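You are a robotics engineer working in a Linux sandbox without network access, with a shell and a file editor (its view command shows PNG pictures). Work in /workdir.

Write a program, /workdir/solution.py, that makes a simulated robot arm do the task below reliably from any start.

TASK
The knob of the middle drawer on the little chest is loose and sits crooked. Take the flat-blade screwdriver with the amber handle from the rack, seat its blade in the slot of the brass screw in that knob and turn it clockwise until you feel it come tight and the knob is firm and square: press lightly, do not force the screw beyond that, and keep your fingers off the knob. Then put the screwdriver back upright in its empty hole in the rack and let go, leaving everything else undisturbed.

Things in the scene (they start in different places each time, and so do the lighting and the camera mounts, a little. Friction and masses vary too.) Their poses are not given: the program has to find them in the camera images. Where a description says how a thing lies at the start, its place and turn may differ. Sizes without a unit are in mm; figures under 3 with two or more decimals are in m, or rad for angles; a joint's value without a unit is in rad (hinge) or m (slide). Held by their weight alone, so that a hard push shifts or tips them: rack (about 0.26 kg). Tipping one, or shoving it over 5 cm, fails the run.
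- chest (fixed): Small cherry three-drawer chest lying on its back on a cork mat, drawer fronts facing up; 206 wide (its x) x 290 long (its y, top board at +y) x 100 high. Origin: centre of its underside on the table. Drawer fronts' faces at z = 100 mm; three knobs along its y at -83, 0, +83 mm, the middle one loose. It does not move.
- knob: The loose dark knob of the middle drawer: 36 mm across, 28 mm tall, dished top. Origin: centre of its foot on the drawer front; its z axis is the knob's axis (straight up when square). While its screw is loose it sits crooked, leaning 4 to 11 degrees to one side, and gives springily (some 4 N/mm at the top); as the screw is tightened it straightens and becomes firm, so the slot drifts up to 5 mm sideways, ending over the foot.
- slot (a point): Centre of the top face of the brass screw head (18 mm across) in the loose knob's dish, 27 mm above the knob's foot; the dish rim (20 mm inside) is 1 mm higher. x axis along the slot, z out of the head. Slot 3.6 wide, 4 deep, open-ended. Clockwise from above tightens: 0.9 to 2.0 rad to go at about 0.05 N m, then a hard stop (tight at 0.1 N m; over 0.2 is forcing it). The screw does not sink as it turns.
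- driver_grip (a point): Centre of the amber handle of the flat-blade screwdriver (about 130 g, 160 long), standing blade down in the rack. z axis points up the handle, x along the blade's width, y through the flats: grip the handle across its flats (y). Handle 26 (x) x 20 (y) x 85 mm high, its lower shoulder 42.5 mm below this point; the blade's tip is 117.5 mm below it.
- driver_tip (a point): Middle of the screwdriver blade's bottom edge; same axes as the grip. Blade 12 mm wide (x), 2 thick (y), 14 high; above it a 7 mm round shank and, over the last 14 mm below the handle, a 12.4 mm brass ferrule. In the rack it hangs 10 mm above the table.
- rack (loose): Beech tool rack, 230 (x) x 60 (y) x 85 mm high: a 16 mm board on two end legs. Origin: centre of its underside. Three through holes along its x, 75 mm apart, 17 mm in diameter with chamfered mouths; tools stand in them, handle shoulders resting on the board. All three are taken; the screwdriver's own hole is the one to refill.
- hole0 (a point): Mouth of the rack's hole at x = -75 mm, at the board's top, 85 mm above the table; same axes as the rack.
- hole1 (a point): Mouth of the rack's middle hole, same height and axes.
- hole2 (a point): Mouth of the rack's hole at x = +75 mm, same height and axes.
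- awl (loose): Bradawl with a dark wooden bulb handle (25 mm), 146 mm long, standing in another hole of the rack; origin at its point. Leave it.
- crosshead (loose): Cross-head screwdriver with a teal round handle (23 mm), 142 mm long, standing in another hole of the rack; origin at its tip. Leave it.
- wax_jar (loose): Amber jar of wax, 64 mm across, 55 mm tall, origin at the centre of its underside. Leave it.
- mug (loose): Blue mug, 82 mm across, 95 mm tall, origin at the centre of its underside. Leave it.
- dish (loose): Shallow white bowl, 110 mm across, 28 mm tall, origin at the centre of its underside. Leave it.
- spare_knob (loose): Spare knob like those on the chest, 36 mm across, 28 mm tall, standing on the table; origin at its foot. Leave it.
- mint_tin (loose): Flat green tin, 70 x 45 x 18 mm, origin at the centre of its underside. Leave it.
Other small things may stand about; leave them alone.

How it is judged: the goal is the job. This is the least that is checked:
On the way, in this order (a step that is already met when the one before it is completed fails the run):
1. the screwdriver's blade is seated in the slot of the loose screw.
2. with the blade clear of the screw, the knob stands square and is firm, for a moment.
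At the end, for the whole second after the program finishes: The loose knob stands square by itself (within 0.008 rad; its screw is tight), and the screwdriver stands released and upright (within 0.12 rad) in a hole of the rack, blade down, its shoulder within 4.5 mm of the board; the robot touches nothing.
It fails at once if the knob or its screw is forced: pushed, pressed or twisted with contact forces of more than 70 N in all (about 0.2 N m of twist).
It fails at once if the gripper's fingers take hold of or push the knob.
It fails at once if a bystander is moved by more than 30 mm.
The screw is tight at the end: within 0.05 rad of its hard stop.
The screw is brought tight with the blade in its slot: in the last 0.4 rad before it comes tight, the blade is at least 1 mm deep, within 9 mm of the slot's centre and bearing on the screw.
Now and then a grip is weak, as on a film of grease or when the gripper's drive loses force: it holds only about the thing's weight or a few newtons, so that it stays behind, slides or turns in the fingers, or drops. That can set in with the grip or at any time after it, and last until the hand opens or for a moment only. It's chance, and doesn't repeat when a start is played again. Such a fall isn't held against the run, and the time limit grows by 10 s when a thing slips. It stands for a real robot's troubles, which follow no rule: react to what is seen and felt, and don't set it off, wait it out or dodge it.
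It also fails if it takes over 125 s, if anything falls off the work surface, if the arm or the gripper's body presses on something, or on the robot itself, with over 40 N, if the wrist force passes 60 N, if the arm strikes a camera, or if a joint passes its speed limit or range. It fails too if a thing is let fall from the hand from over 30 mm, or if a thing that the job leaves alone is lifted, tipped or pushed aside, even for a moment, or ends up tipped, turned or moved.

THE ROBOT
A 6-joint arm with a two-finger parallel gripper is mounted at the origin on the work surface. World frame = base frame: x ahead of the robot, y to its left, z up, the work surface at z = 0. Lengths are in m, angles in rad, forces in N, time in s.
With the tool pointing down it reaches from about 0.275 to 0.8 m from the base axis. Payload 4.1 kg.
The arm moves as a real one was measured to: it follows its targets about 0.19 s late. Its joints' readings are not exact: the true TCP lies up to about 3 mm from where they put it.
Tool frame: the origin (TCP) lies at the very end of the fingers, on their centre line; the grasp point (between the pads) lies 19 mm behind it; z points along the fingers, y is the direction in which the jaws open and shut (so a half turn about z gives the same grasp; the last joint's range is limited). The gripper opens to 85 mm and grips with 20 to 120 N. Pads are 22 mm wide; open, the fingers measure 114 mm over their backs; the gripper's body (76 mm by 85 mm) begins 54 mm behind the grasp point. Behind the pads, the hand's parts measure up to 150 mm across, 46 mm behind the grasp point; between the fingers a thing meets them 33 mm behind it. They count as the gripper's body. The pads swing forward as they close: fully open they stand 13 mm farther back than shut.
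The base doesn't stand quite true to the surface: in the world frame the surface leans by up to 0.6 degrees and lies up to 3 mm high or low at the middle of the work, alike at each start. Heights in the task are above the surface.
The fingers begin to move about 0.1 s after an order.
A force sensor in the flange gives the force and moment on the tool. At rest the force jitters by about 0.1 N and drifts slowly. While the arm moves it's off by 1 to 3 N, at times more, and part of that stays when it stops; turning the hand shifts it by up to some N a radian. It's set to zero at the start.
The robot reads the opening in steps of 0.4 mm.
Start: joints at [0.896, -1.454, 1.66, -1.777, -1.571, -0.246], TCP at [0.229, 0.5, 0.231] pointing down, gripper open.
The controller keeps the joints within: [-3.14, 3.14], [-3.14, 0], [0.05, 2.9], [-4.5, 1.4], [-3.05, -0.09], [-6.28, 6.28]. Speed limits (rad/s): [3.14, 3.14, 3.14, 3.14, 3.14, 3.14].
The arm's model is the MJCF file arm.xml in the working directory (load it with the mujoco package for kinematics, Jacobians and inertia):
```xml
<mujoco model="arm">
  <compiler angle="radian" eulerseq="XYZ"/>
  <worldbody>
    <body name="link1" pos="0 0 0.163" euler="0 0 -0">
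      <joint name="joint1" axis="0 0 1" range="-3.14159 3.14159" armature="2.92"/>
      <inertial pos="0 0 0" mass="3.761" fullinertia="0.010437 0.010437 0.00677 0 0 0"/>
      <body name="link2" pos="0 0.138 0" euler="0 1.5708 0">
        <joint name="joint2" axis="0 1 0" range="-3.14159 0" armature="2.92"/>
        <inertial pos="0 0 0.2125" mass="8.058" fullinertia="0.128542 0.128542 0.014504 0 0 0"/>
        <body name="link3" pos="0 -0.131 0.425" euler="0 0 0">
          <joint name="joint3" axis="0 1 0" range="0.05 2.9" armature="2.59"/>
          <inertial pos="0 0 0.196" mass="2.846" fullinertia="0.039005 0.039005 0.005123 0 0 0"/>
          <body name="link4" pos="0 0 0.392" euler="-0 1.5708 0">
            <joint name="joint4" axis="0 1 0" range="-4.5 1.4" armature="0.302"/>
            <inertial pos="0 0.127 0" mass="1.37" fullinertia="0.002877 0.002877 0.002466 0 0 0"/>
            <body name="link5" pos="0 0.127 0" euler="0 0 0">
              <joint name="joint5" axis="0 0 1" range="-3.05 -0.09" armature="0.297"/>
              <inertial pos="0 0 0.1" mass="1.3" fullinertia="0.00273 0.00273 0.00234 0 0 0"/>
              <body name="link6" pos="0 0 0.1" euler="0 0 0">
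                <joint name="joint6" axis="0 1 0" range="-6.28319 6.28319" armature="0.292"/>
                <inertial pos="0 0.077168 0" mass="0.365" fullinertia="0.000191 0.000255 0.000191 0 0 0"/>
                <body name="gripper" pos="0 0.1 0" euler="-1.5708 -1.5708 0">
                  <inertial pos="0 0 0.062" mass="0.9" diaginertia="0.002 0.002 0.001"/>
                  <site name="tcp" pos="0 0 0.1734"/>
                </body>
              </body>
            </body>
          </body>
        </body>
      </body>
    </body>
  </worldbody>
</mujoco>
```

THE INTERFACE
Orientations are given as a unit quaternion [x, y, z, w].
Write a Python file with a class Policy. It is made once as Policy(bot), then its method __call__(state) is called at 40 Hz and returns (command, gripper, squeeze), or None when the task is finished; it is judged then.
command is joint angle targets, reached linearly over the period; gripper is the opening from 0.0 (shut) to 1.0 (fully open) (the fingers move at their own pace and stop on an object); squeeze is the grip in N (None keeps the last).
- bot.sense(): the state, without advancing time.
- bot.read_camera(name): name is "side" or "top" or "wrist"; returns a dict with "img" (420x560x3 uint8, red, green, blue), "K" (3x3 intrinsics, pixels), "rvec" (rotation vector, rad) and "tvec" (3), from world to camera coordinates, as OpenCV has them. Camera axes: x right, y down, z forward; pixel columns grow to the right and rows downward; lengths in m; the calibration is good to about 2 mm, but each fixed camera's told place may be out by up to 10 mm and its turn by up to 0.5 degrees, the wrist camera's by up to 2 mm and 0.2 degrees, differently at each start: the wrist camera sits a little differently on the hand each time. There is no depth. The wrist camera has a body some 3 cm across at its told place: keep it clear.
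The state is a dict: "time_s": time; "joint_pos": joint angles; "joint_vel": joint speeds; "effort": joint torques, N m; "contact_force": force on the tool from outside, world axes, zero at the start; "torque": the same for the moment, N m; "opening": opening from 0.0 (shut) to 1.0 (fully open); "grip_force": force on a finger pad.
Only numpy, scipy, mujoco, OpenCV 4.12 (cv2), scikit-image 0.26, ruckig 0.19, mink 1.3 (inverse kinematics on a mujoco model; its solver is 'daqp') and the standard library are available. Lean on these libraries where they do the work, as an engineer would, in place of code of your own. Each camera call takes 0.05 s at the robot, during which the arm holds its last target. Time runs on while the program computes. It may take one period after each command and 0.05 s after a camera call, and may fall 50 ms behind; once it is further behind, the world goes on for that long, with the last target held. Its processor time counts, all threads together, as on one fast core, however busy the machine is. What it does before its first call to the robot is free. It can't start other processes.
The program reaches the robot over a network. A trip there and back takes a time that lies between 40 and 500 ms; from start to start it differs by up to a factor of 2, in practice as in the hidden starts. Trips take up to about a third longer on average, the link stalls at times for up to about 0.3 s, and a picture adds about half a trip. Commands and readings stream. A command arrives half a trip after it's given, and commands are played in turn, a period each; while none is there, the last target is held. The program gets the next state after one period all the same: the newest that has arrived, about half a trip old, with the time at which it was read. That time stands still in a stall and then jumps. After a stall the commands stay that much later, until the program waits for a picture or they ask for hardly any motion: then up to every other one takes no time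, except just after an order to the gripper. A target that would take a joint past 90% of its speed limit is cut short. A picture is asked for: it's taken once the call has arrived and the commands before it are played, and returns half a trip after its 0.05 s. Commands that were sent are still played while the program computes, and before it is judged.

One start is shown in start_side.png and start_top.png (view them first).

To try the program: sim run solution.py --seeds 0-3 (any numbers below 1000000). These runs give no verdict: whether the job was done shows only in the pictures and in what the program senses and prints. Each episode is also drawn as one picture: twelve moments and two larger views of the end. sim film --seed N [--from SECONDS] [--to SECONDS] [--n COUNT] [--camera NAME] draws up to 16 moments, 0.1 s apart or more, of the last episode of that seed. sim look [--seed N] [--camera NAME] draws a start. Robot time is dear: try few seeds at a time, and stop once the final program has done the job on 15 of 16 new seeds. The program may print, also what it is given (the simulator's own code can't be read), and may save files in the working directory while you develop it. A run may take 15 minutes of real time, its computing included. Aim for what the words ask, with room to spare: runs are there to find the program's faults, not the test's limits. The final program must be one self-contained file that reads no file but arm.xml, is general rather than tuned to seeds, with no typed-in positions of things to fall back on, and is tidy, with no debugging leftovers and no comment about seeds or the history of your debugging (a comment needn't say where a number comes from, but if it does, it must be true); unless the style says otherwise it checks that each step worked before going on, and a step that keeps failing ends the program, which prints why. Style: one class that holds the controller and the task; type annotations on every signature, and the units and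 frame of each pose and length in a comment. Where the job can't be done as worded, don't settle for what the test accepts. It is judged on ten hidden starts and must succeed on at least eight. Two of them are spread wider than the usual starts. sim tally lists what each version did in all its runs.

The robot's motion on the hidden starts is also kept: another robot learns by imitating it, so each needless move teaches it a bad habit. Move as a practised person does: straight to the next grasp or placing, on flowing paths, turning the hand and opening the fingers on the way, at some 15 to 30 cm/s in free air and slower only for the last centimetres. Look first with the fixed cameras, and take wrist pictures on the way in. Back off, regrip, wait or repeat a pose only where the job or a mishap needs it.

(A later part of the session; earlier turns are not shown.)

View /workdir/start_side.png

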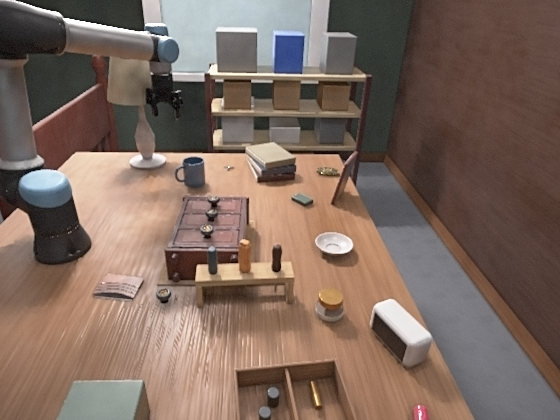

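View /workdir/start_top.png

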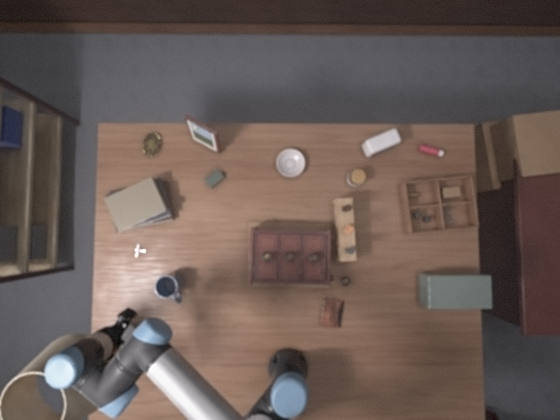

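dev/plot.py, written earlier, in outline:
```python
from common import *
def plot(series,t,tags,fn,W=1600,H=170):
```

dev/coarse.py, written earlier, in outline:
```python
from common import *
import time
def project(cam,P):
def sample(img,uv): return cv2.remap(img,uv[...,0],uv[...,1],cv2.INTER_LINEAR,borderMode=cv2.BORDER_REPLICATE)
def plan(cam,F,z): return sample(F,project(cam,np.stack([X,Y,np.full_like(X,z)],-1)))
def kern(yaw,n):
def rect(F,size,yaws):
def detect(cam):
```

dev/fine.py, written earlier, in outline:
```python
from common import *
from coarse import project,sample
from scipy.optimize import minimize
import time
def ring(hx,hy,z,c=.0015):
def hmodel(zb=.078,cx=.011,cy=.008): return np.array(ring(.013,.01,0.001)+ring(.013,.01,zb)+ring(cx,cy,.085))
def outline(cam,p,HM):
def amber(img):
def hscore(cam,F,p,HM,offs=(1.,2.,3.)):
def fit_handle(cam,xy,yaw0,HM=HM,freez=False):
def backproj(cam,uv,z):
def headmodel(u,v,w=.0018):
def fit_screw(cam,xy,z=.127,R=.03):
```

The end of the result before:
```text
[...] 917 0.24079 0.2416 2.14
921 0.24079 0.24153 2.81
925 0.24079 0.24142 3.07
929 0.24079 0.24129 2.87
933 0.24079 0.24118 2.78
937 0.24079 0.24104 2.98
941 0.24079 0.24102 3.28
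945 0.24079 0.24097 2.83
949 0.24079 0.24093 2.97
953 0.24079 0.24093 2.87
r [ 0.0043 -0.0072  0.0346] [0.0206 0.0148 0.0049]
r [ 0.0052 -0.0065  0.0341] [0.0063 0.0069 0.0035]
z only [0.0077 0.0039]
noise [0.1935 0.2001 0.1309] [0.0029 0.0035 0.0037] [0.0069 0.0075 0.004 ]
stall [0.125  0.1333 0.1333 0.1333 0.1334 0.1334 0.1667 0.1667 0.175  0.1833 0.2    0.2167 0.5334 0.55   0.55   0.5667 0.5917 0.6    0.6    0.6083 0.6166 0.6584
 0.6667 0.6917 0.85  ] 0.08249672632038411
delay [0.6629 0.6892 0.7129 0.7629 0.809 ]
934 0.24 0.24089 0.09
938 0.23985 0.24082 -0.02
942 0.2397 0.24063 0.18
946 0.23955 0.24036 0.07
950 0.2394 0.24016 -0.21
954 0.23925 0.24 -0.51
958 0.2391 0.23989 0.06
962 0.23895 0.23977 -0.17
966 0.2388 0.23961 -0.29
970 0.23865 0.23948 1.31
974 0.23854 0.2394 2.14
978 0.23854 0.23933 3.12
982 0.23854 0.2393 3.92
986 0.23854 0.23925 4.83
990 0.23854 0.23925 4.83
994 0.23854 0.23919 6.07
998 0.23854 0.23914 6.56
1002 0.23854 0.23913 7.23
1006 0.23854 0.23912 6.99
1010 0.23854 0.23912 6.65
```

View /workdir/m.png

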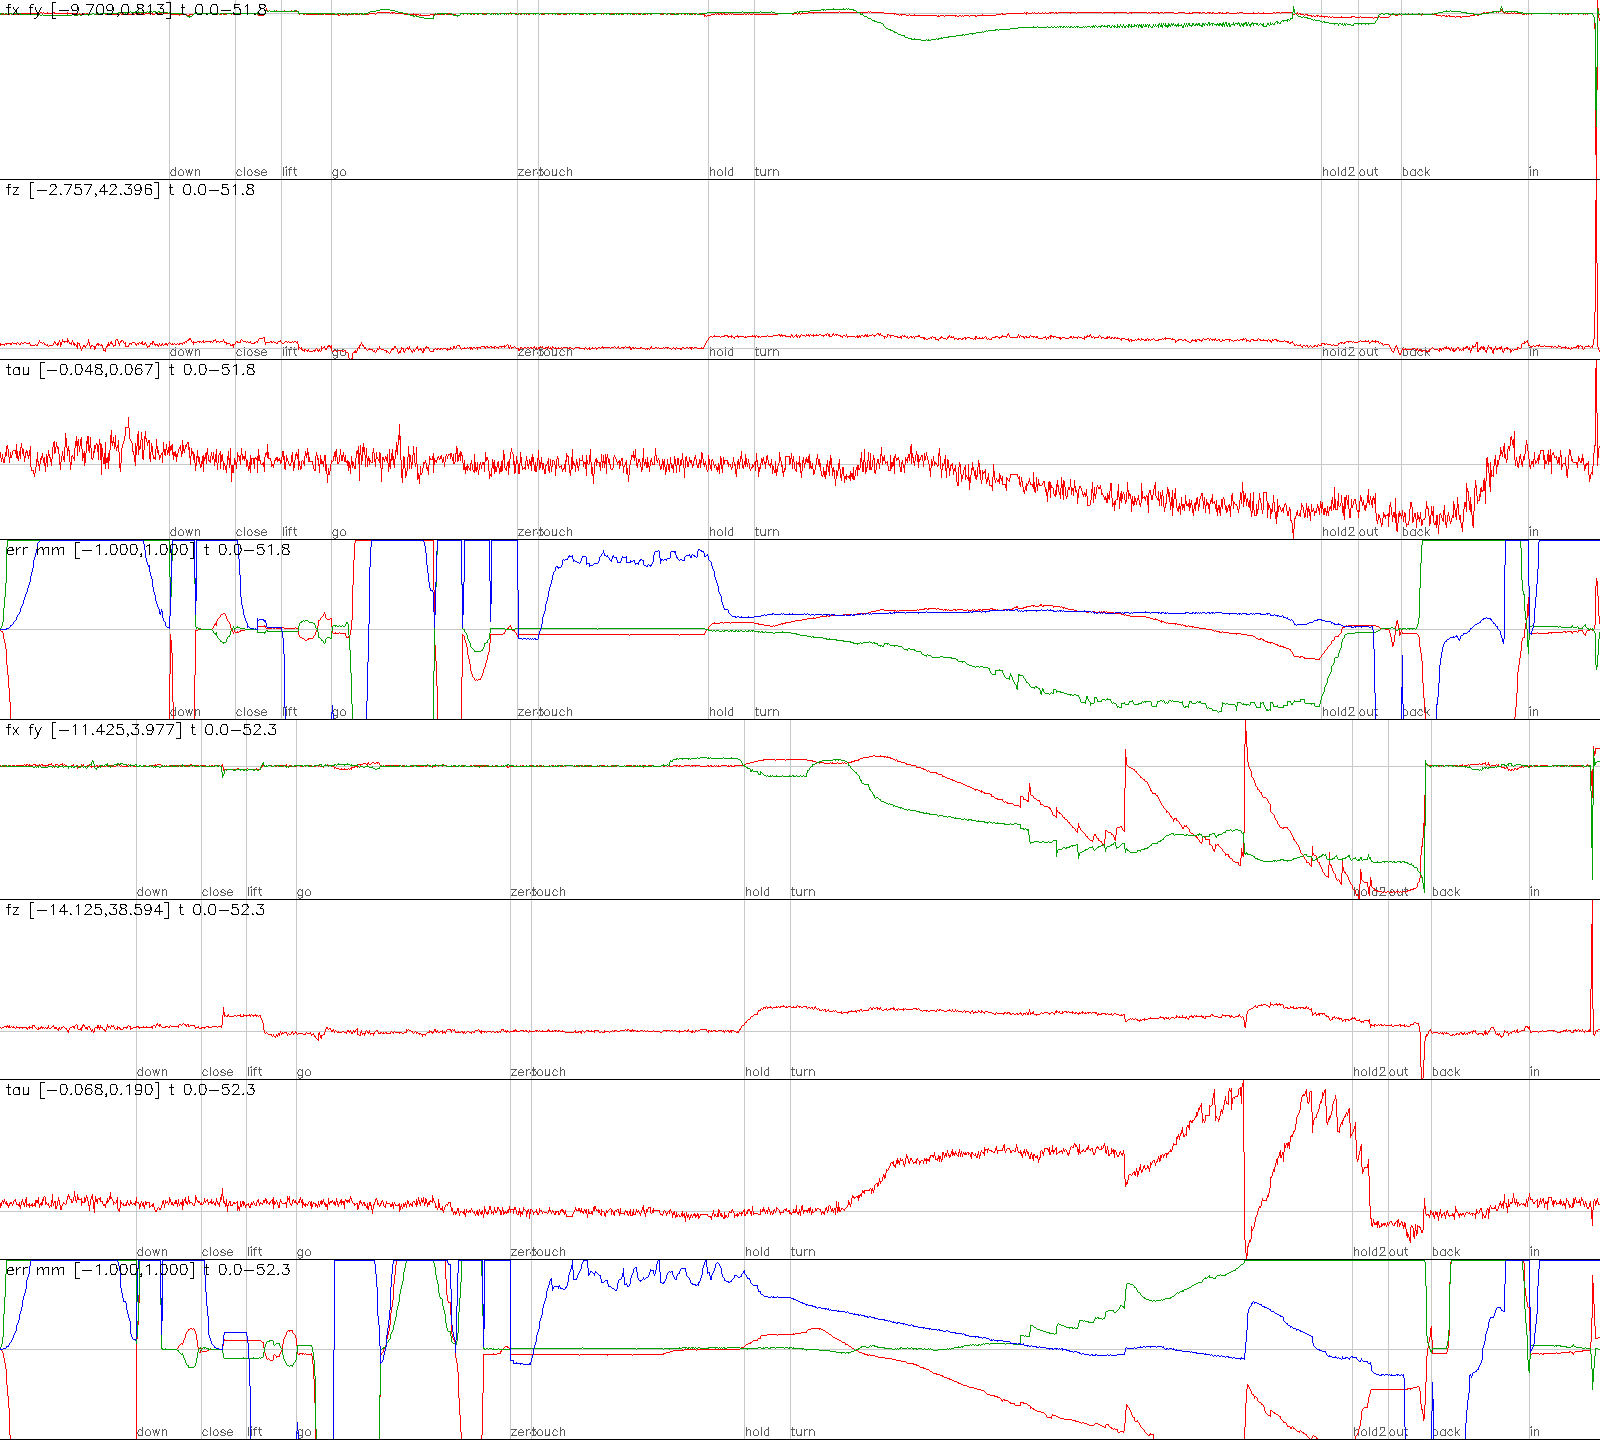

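```bash
cd /workdir/dev; cat > a3.py <<'E'
from plot import *
O=[]
for f in sorted(glob.glob('../data/t2*')):
    D=load(f); T=np.array([fk(q) for q in D['joint_pos']]); R=T[:,:3,:3]
    Ft=np.einsum('nji,nj->ni',R,D['contact_force']); Mt=np.einsum('nji,nj->ni',R,D['torque'])
    t=np.arange(len(Ft))/40; s=slice(0,len(t)-200)
    sm=lambda a:cv2.blur(a,(1,8))
    for tags in (('','down'),('','down','go','zero'),('','down','go','zero','back')):
        k=np.isin(D['tag'],tags); A=np.c_[sm(Ft)[k,:2]]; co=np.linalg.lstsq(A,sm(Mt)[k,2],rcond=None)[0]; print(tags,co,(A@co-sm(Mt)[k,2]).std())
    print(D['effort'][D['tag']=='zero'].std(0))
    O.append(plot([('e6',D['effort'][s,5]),('e5',D['effort'][s,4]),('v6',np.clip(D['joint_vel'][s,5],-.3,.3)),('tau',(Mt[:,2]-Ft[:,:2]@co)[s])],t[s],D['tag'][s],'',H=180))
cv2.imwrite('../m.png',np.vstack(O))
E
python a3.py
```

View /workdir/m.png

```text
('', 'down') [-0.0045  0.0146] 0.004357512182484052
('', 'down', 'go', 'zero') [-0.0048  0.015 ] 0.004379699825488428
('', 'down', 'go', 'zero', 'back') [-0.0046  0.0158] 0.004523017046951048
[0.0078 0.1453 0.3286 0.0116 0.0076 0.0074]
('', 'down') [0.0084 0.0033] 0.002490710864499842
('', 'down', 'go', 'zero') [0.0089 0.003 ] 0.002338245983248058
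('', 'down', 'go', 'zero', 'back') [0.009  0.0029] 0.0022594186532314347
[0.0057 0.0773 0.1927 0.0112 0.007  0.0065]
```

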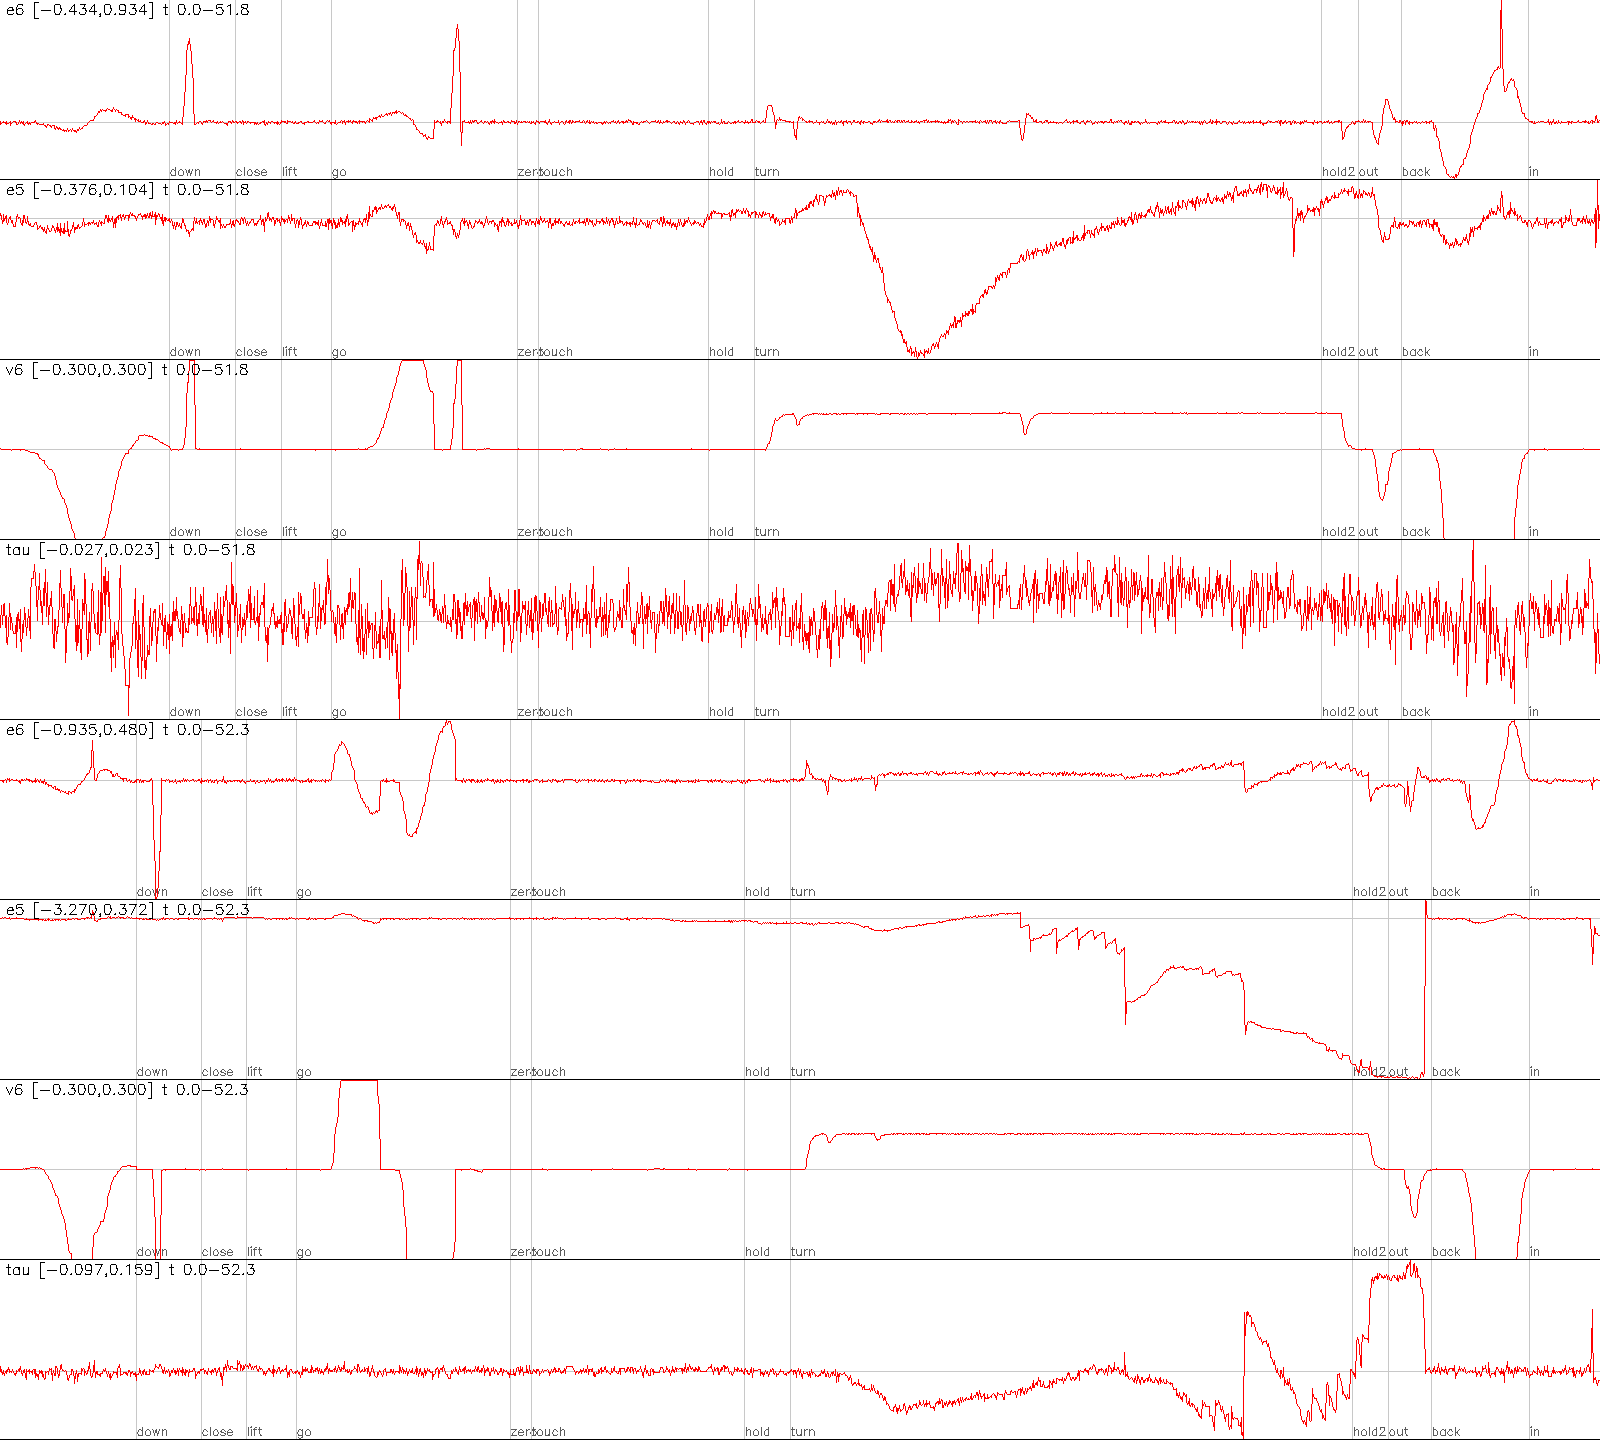

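```bash
cd /workdir/dev; cat > a4.py <<'E'
from plot import *
from coarse import project
M=np.load('mount.npy'); Mi=np.linalg.inv(M); O=[]
for f in sorted(glob.glob('../data/t2*')):
    D=load(f); row=[]
    for k in('lift','k0','k1','k3','k6','h'):
        c=D['pics'][k]; cam=dict(K=c['K'],rvec=cv2.Rodrigues(Mi[:3,:3])[0].ravel(),tvec=Mi[:3,3])
        im=cv2.resize(c['img'][175:335,270:326,::-1],None,fx=5,fy=5,interpolation=cv2.INTER_CUBIC)
        P=np.array([[.006,0,.114],[.006,0,.1],[-.006,0,.1],[.0035,0,.1],[.013,0,.039],[.013,.01,.037],[.013,-.01,.037],[.013,0,-.032],[.0106,0,-.046],[.0062,0,.053]])
        for q in project(cam,P): cv2.circle(im,tuple(((q-[270,175]+.5)*5).astype(int)),2,(255,0,0),-1)
        row.append(im)
    O.append(np.hstack(row))
cv2.imwrite('../m.png',np.vstack(O))
E
python a4.py
```

View /workdir/m.png

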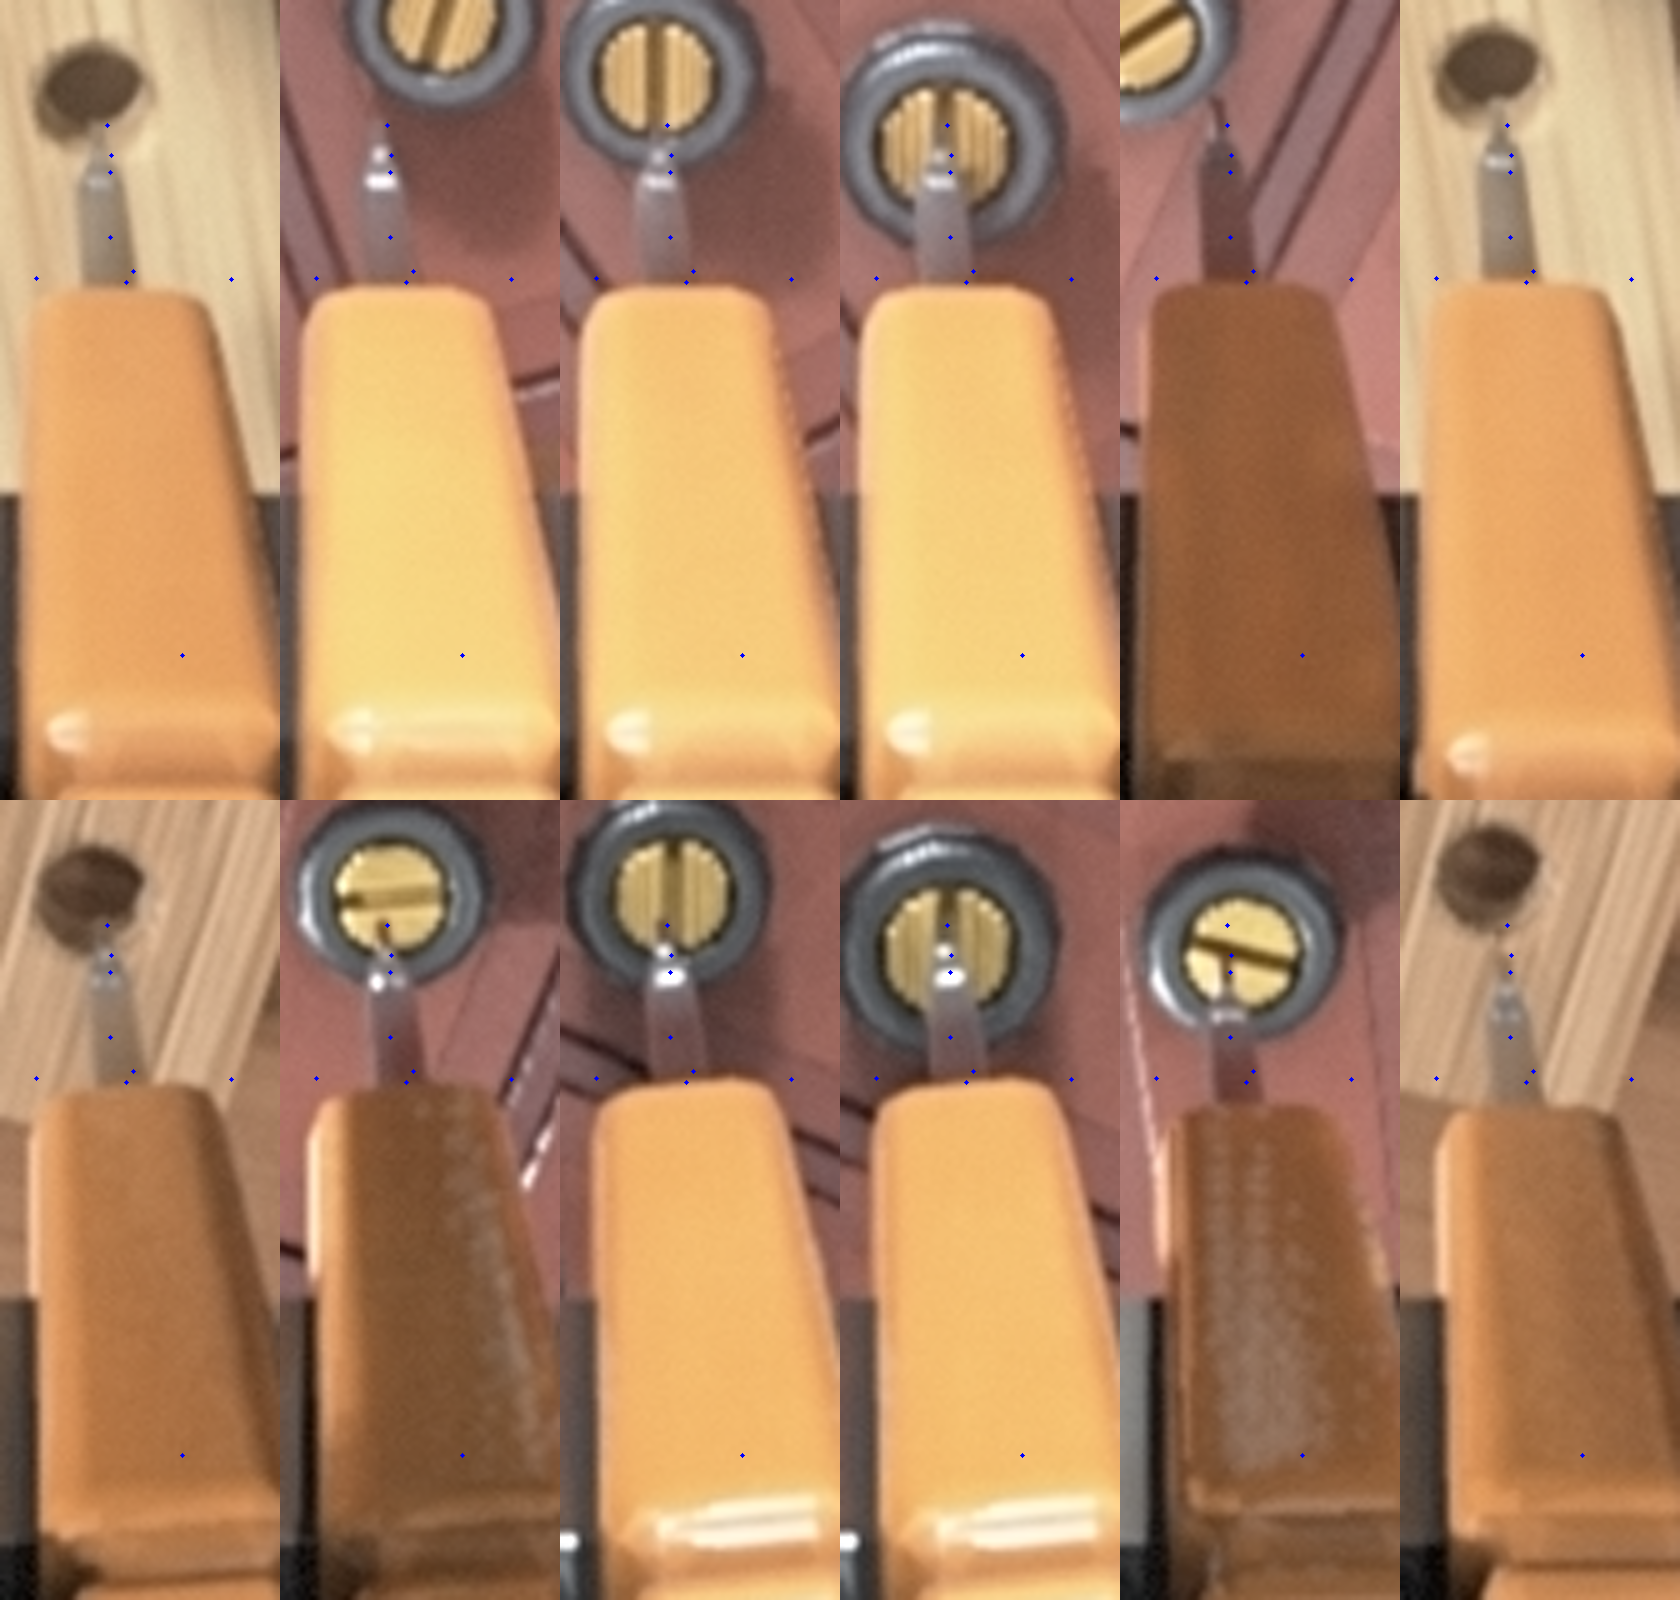

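```bash
cd /workdir/dev; cat > a5.py <<'E'
from fine import *
Ds=[pickle.load(open(f,'rb')) for f in sorted(glob.glob('../data/t[12]*'))]; Ds.pop(4); O=[]
for D in Ds:
    col=[]
    for k in('d0','d1'):
        c=D['pics'][k]; p,s=fit_handle(c,c['p'][:2],c['p'][3]); print(p,s)
        g=np.linspace(.024,-.024,240); A,B=np.meshgrid(g,g,indexing='ij'); cs,sn=np.cos(p[3]),np.sin(p[3])
        if cs<0: cs,sn=-cs,-sn
        uv=project(c,np.stack([p[0]+A*cs-B*sn,p[1]+A*sn+B*cs,np.full_like(A,.169)],-1))
        W=cv2.remap(c['img'],uv[...,0],uv[...,1],cv2.INTER_CUBIC)
        L=cv2.GaussianBlur(np.log(W+4.).astype(np.float32),(0,0),2); G=np.sqrt((cv2.Sobel(L,-1,1,0)**2+cv2.Sobel(L,-1,0,1)**2).sum(-1))
        W=W[...,::-1].copy(); cv2.drawMarker(W,(120,120),(255,0,0)); col+=[W,cv2.cvtColor(np.clip(G*500,0,255).astype(np.uint8),cv2.COLOR_GRAY2BGR)]
    O.append(np.vstack(col))
cv2.imwrite('../m.png',np.hstack(O))
E
python a5.py
```

View /workdir/m.png

```text
[ 0.5428 -0.2702  0.085   0.1932] 0.5531485080718994
[ 0.5426 -0.27    0.085   0.195 ] 0.5910634398460388
[ 0.5609 -0.3253  0.085  -0.169 ] 0.6275389194488525
[ 0.5611 -0.3252  0.085  -0.1407] 0.6597620844841003
[ 0.3933 -0.1774  0.085   0.3185] 0.5874402523040771
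[ 0.3935 -0.1775  0.085   0.3011] 0.5432464480400085
[ 0.4314 -0.1878  0.085  -0.0042] 0.5334344506263733
[ 0.4314 -0.1875  0.085  -0.0499] 0.545356810092926
[ 0.5403 -0.1902  0.085  -0.18  ] 0.6376497149467468
[ 0.5406 -0.19    0.085  -0.1674] 0.649588406085968
[ 0.5611 -0.3253  0.085  -0.1481] 0.6593913435935974
[ 0.5611 -0.3249  0.085  -0.1477] 0.7262198328971863
[ 0.3935 -0.1776  0.085   0.2986] 0.5498285889625549
[ 0.3937 -0.1778  0.085   0.4102] 0.5717304348945618
```

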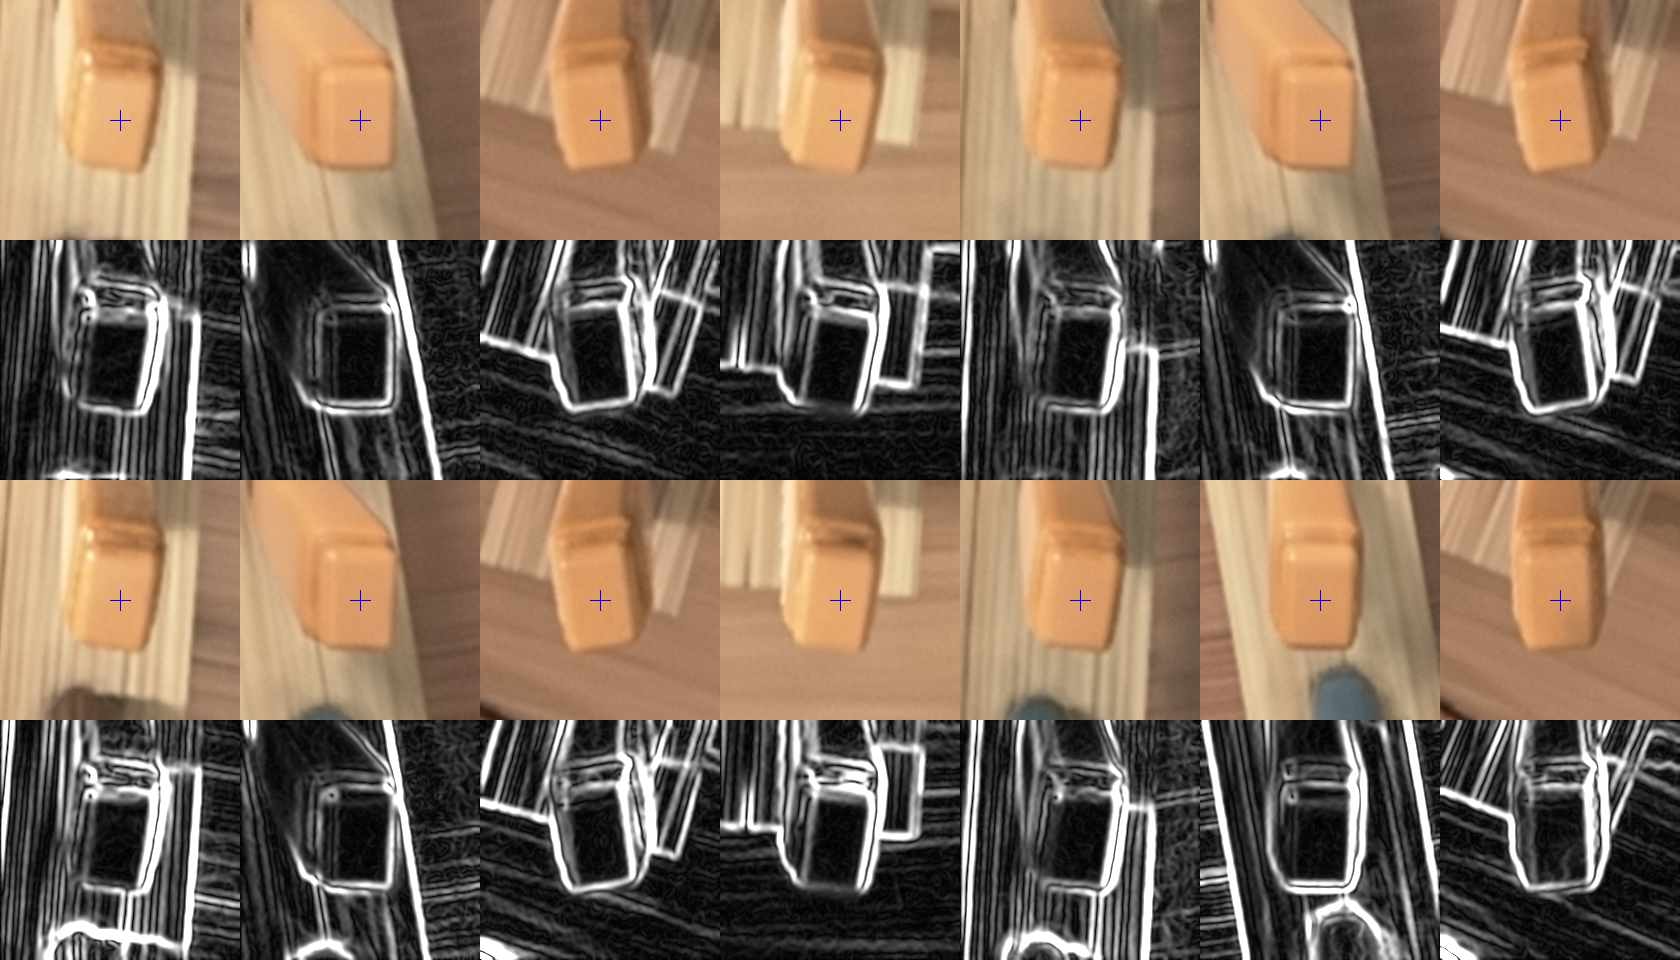

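```bash
cd /workdir/dev; cat > a6.py <<'E'
from fine import *
def capyaw(c,p):
    yaw=p[3]
    for _ in range(2):
        g=np.arange(-80,81)*.00025; A,B=np.meshgrid(g,g,indexing='ij'); cs,sn=np.cos(yaw),np.sin(yaw)
        uv=project(c,np.stack([p[0]+A*cs-B*sn,p[1]+A*sn+B*cs,np.full_like(A,.169)],-1))
        L=cv2.GaussianBlur(np.log(sample(c['img'].astype(np.float32),uv)+4),(0,0),2)
        ga,gb=np.gradient(L,axis=(0,1)); z=(ga+1j*gb)**2; z=z.sum(-1); ang=np.angle(z*z)/4; w=abs(z)**.5
        k=((abs(A)<.0075)&(abs(B)<.0085))|((abs(A)<.0125)&(abs(B)<.0045))
        t=np.linspace(-.4,.4,161); h=[(w[k]*np.exp(-.5*((ang[k]-a)/.07)**2)).sum() for a in t]; yaw+=t[np.argmax(h)]
    return yaw
Ds=[pickle.load(open(f,'rb')) for f in sorted(glob.glob('../data/t[12]*'))]; Ds.pop(4); O=[]
for D in Ds:
    for k in('d0','d1'):
        c=D['pics'][k]; p,s=fit_handle(c,c['p'][:2],c['p'][3]); print(k,p[3].round(3),capyaw(c,p).round(3))
cv2.imwrite('../m.png',np.vstack([np.hstack([D['pics'][k]['img'][...,::-1] for k in('d1','lift','k6')]) for D in Ds[-2:]]))
E
python a6.py
```

View /workdir/m.png

```text
d0 0.193 0.028
d1 0.195 0.03
d0 -0.169 -0.174
d1 -0.141 -0.191
d0 0.319 0.449
d1 0.301 0.451
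d0 -0.004 -0.204
d1 -0.05 -0.2
d0 -0.18 -0.325
d1 -0.167 -0.327
d0 -0.148 -0.188
d1 -0.148 -0.198
d0 0.299 0.449
d1 0.41 0.405
```

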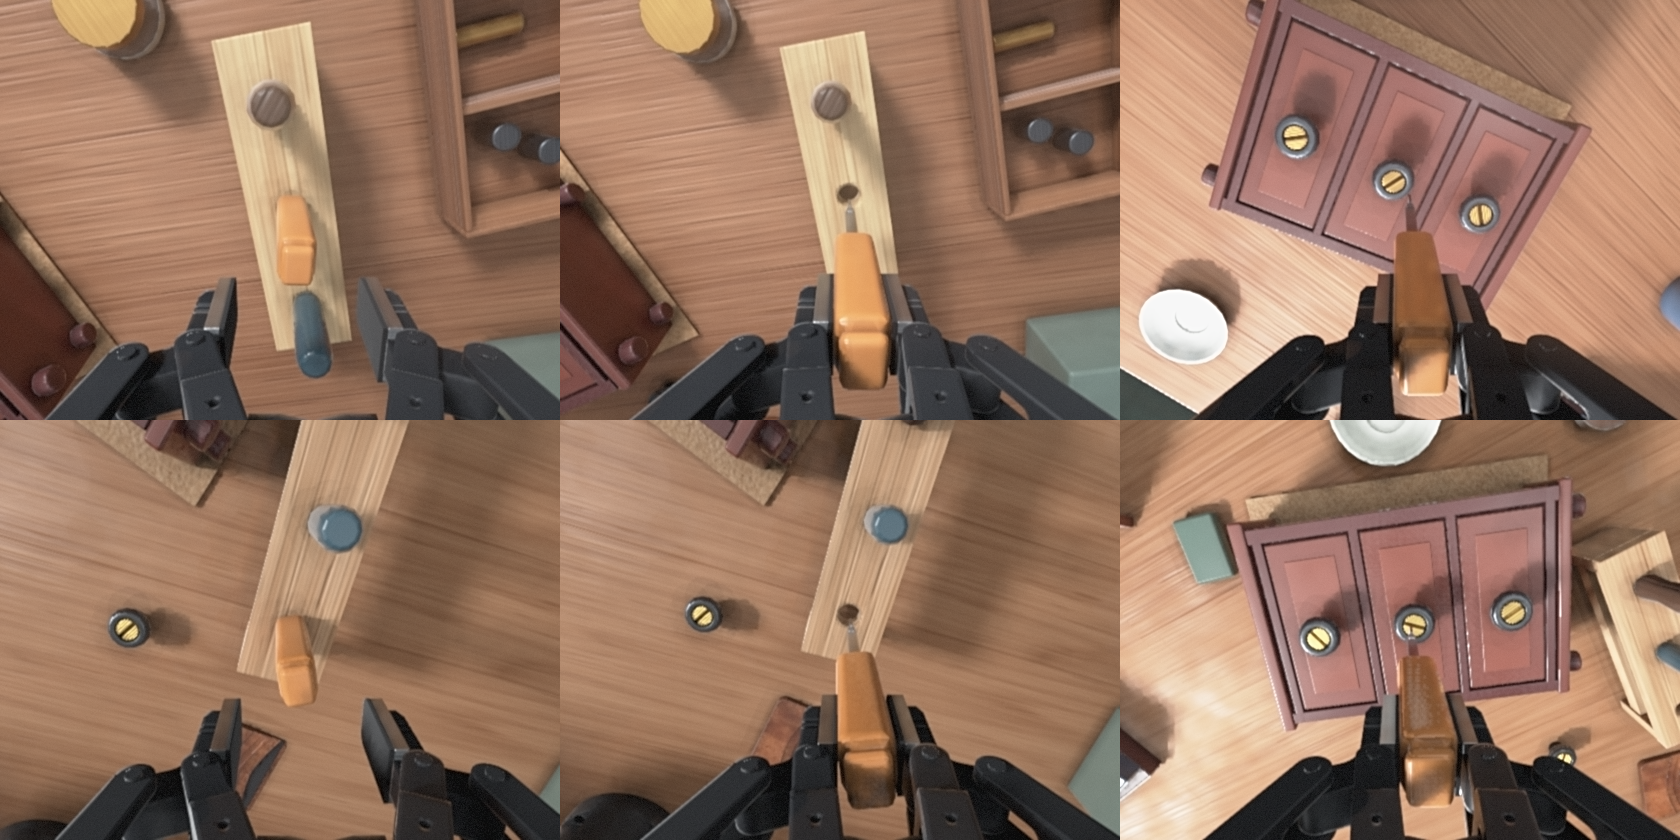

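```bash
cd /workdir/dev; cat > a7.py <<'E'
from fine import *
M=np.load('mount.npy'); Mi=np.linalg.inv(M)
def hull(cam,P):
    H=cv2.convexHull(project(cam,P))[:,0]; H=np.vstack([H,H[:1]]); E=np.diff(H,axis=0); l=np.hypot(*E.T); cum=np.r_[0,np.cumsum(l)]
    t=(np.arange(160)+.5)/160*cum[-1]; k=np.searchsorted(cum,t)-1; D=E[k]/l[k,None]
    return H[k]+D*(t-cum[k])[:,None],np.c_[D[:,1],-D[:,0]]
def pose(a):
    R=Rot.from_euler('y',a[2]).as_matrix(); piv=np.array([a[3],a[0],-.019])
    return lambda P:(P*[1,1,-1]+[0,0,.039+a[1]+.019])@R.T+piv
def sc(cam,F,a,offs):
    P,N=hull(cam,pose(a)(HM)); o=np.array(offs)[:,None,None]
    v=(sample(F,(P-o*N).astype(np.float32))-sample(F,(P+o*N).astype(np.float32))).mean(0)
    return np.tanh(v/.4).mean()
def held(c):
    cam=dict(K=c['K'],rvec=cv2.Rodrigues(Mi[:3,:3])[0].ravel(),tvec=Mi[:3,3]); F=cv2.GaussianBlur(amber(c['img']),(0,0),.8)
    a=max((np.array([0,z,t,0]) for z in np.arange(-.009,.04,.003) for t in np.arange(-.3,.31,.06)),key=lambda a:sc(cam,F,a,(2,4,6)))
    S=np.array([.001,.002,.03,0])
    for offs in((2.,4.,6.),(1.,2.,3.)):
        r=minimize(lambda x:-sc(cam,F,a+np.r_[x,0]*S,offs),np.zeros(3),method='Nelder-Mead',options=dict(initial_simplex=np.vstack([np.zeros(3),np.eye(3)]),xatol=.03,fatol=1e-3)); a=a+np.r_[r.x,0]*S
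    I=np.log(c['img'].astype(np.float32)+8); f=pose(a)
    y=np.arange(-70,71)*1e-4; Z,Y=np.meshgrid(np.linspace(-.056,-.040,16),y,indexing='ij')
    prof=sample(I,project(cam,f(np.stack([0*Y,Y,Z],-1)))).mean(0); g=np.linalg.norm(prof[6:]-prof[:-6],axis=1); e=np.sqrt(g[70:]*g[:-70]); yy=y[38:-38]
    # slant
    Y,X=np.meshgrid(np.r_[np.linspace(-.0065,.0065,14)],np.arange(-20,21)*1.5e-4,indexing='ij'); best=[]
    for s in np.arange(-.25,.251,.01):
        pr=sample(I,project(cam,f(np.stack([.013+X+s*Y,Y,0*Y+.001],-1)))); gg=np.linalg.norm(pr[:,4:]-pr[:,:-4],axis=2).mean(0); best.append((gg.max(),s,X[0,2+gg.argmax()]))
    return a,-r.fun,a[0]+yy[e.argmax()],e.max(),max(best),f(np.array([0,0,-.075]))
O=[]
for f in sorted(glob.glob('../data/t2*')):
    D=pickle.load(open(f,'rb'))
    for k in('g','lift','k0','k1','k2','k3','k5','k6','h','end'):
        t=time.time();a,s,y,e,b,tip=held(D['pics'][k]); print(k.ljust(5),a[:3]*[1e3,1e3,1],round(s,2),'shank %.2f %.2f'%(y*1e3,e),np.array(b)*[1,1,1e3],tip*1e3,round(time.time()-t,2))
    for k in ('lift','h'):
        c=D['pics'][k]; g=np.linspace(.02,-.02,400); A,B=np.meshgrid(g,g,indexing='ij'); p=c['p']; cs,sn=np.cos(p[3]),np.sin(p[3])
        W=sample(c['img'],project(c,np.stack([p[0]+A*cs-B*sn,p[1]+A*sn+B*cs,0*A+.085],-1)))[...,::-1].copy(); cv2.circle(W,(200,200),85,(255,0,0)); O.append(W)
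cv2.imwrite('../m.png',np.hstack(O))
E
python a7.py
```

View /workdir/m.png

```text
g     [-1.2265  0.1952 -0.0154] 0.69 shank -4.23 0.09 [ 0.075  0.07  -0.75 ] [ -2.047   -1.2265 114.1794] 0.09
lift  [-1.046   5.8754 -0.0548] 0.63 shank -0.65 0.25 [ 0.1553 -0.07   -0.6   ] [ -7.6082  -1.046  119.6669] 0.08
k0    [-1.1352  0.6519  0.0201] 0.62 shank -4.24 0.07 [ 0.4273  0.     -2.4   ] [  2.6847  -1.1352 114.625 ] 0.08
k1    [-1.2081  0.7237  0.0138] 0.58 shank -1.71 0.14 [ 0.4422 -0.01   -2.1   ] [  1.851   -1.2081 114.7109] 0.08
k2    [-1.1976  1.0682  0.021 ] 0.58 shank -1.70 0.23 [ 0.5054  0.01   -2.7   ] [  2.821   -1.1976 115.0385] 0.1
k3    [-1.1837  1.0059  0.022 ] 0.58 shank -1.58 0.24 [ 0.5178  0.     -2.7   ] [  2.9524  -1.1837 114.9733] 0.1
k5    [-0.9303 -0.6787  0.0111] 0.59 shank -1.03 0.22 [ 0.1469 -0.02   -0.9   ] [  1.4623  -0.9303 113.3132] 0.12
k6    [-0.9475 -0.6216  0.0185] 0.56 shank -1.05 0.29 [ 0.1993 -0.02   -1.65  ] [  2.4467  -0.9475 113.3558] 0.11
h     [-1.0778  5.4243 -0.0308] 0.62 shank -0.78 0.30 [ 0.1782 -0.05   -1.05  ] [ -4.2692  -1.0778 119.3585] 0.1
end   [-1.7802 76.3922 -0.0063] 0.61 shank -2.68 0.06 [ 0.0467 -0.11    2.7   ] [ -1.325   -1.7802 190.3881] 0.12
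g     [ 1.1023  0.7022 -0.0075] 0.56 shank -2.10 0.05 [ 0.1353 -0.04   -0.75  ] [ -0.9983   1.1023 114.6985] 0.12
lift  [-0.9055 -8.3716  0.0701] 0.48 shank -1.81 0.08 [ 0.207  0.01  -0.75 ] [  8.732   -0.9055 105.3221] 0.1
k0    [-0.9069 -8.1721  0.0771] 0.47 shank 1.49 0.10 [ 0.165  0.07  -1.35 ] [  9.6156  -0.9069 105.457 ] 0.09
k1    [0.5758 1.6078 0.025 ] 0.64 shank -0.32 0.35 [ 0.6825  0.06   -2.7   ] [  3.3634   0.5758 115.5657] 0.08
k2    [0.5385 1.5826 0.0257] 0.64 shank -0.26 0.32 [ 0.6869  0.07   -2.7   ] [  3.4612   0.5385 115.5381] 0.08
k3    [0.5294 2.0443 0.025 ] 0.64 shank -0.47 0.19 [ 0.669  0.09  -2.7  ] [  3.3745   0.5294 116.0021] 0.08
k5    [ 0.7511  1.175  -0.0588] 0.58 shank -0.95 0.25 [ 0.4548  0.15   -0.9   ] [ -7.8806   0.7511 114.9434] 0.08
k6    [ 0.5617  1.0131 -0.0653] 0.55 shank 0.46 0.23 [ 0.2092 -0.02   -0.15  ] [ -8.7402   0.5617 114.7278] 0.09
h     [ 1.6793 18.456  -0.1451] 0.45 shank 2.08 0.09 [ 0.1708  0.     -0.45  ] [-21.8939   1.6793 130.8652] 0.11
end   [ 0.0636 74.1469 -0.0353] 0.46 shank -1.74 0.05 [ 0.1045 -0.13    0.45  ] [ -7.3151   0.0636 188.0177] 0.12
```

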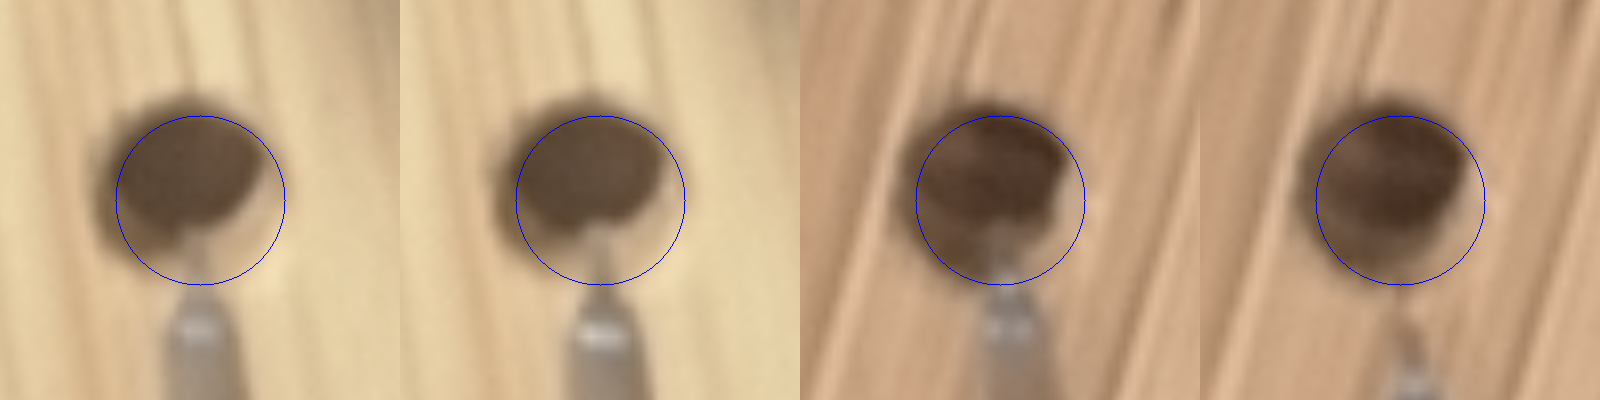

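```bash
cd /workdir/dev; cat > a8.py <<'E'
from fine import *
O=[]
for f in sorted(glob.glob('../data/t2*')):
    D=pickle.load(open(f,'rb')); a=[];b=[]
    for k in('lift','k0','k1','k6','h'):
        I=D['pics'][k]['img'][180:420,260:344]; F=I.astype(float)
        a.append(np.hstack([I[...,::-1],np.repeat(np.clip((F[...,0]-F[...,2])/(F[...,0]+F[...,2]+30)*600,0,255).astype(np.uint8)[...,None],3,2)]))
    O.append(cv2.resize(np.hstack(a),None,fx=2,fy=2,interpolation=cv2.INTER_CUBIC))
cv2.imwrite('../m.png',np.vstack(O))
E
python a8.py
```

View /workdir/m.png

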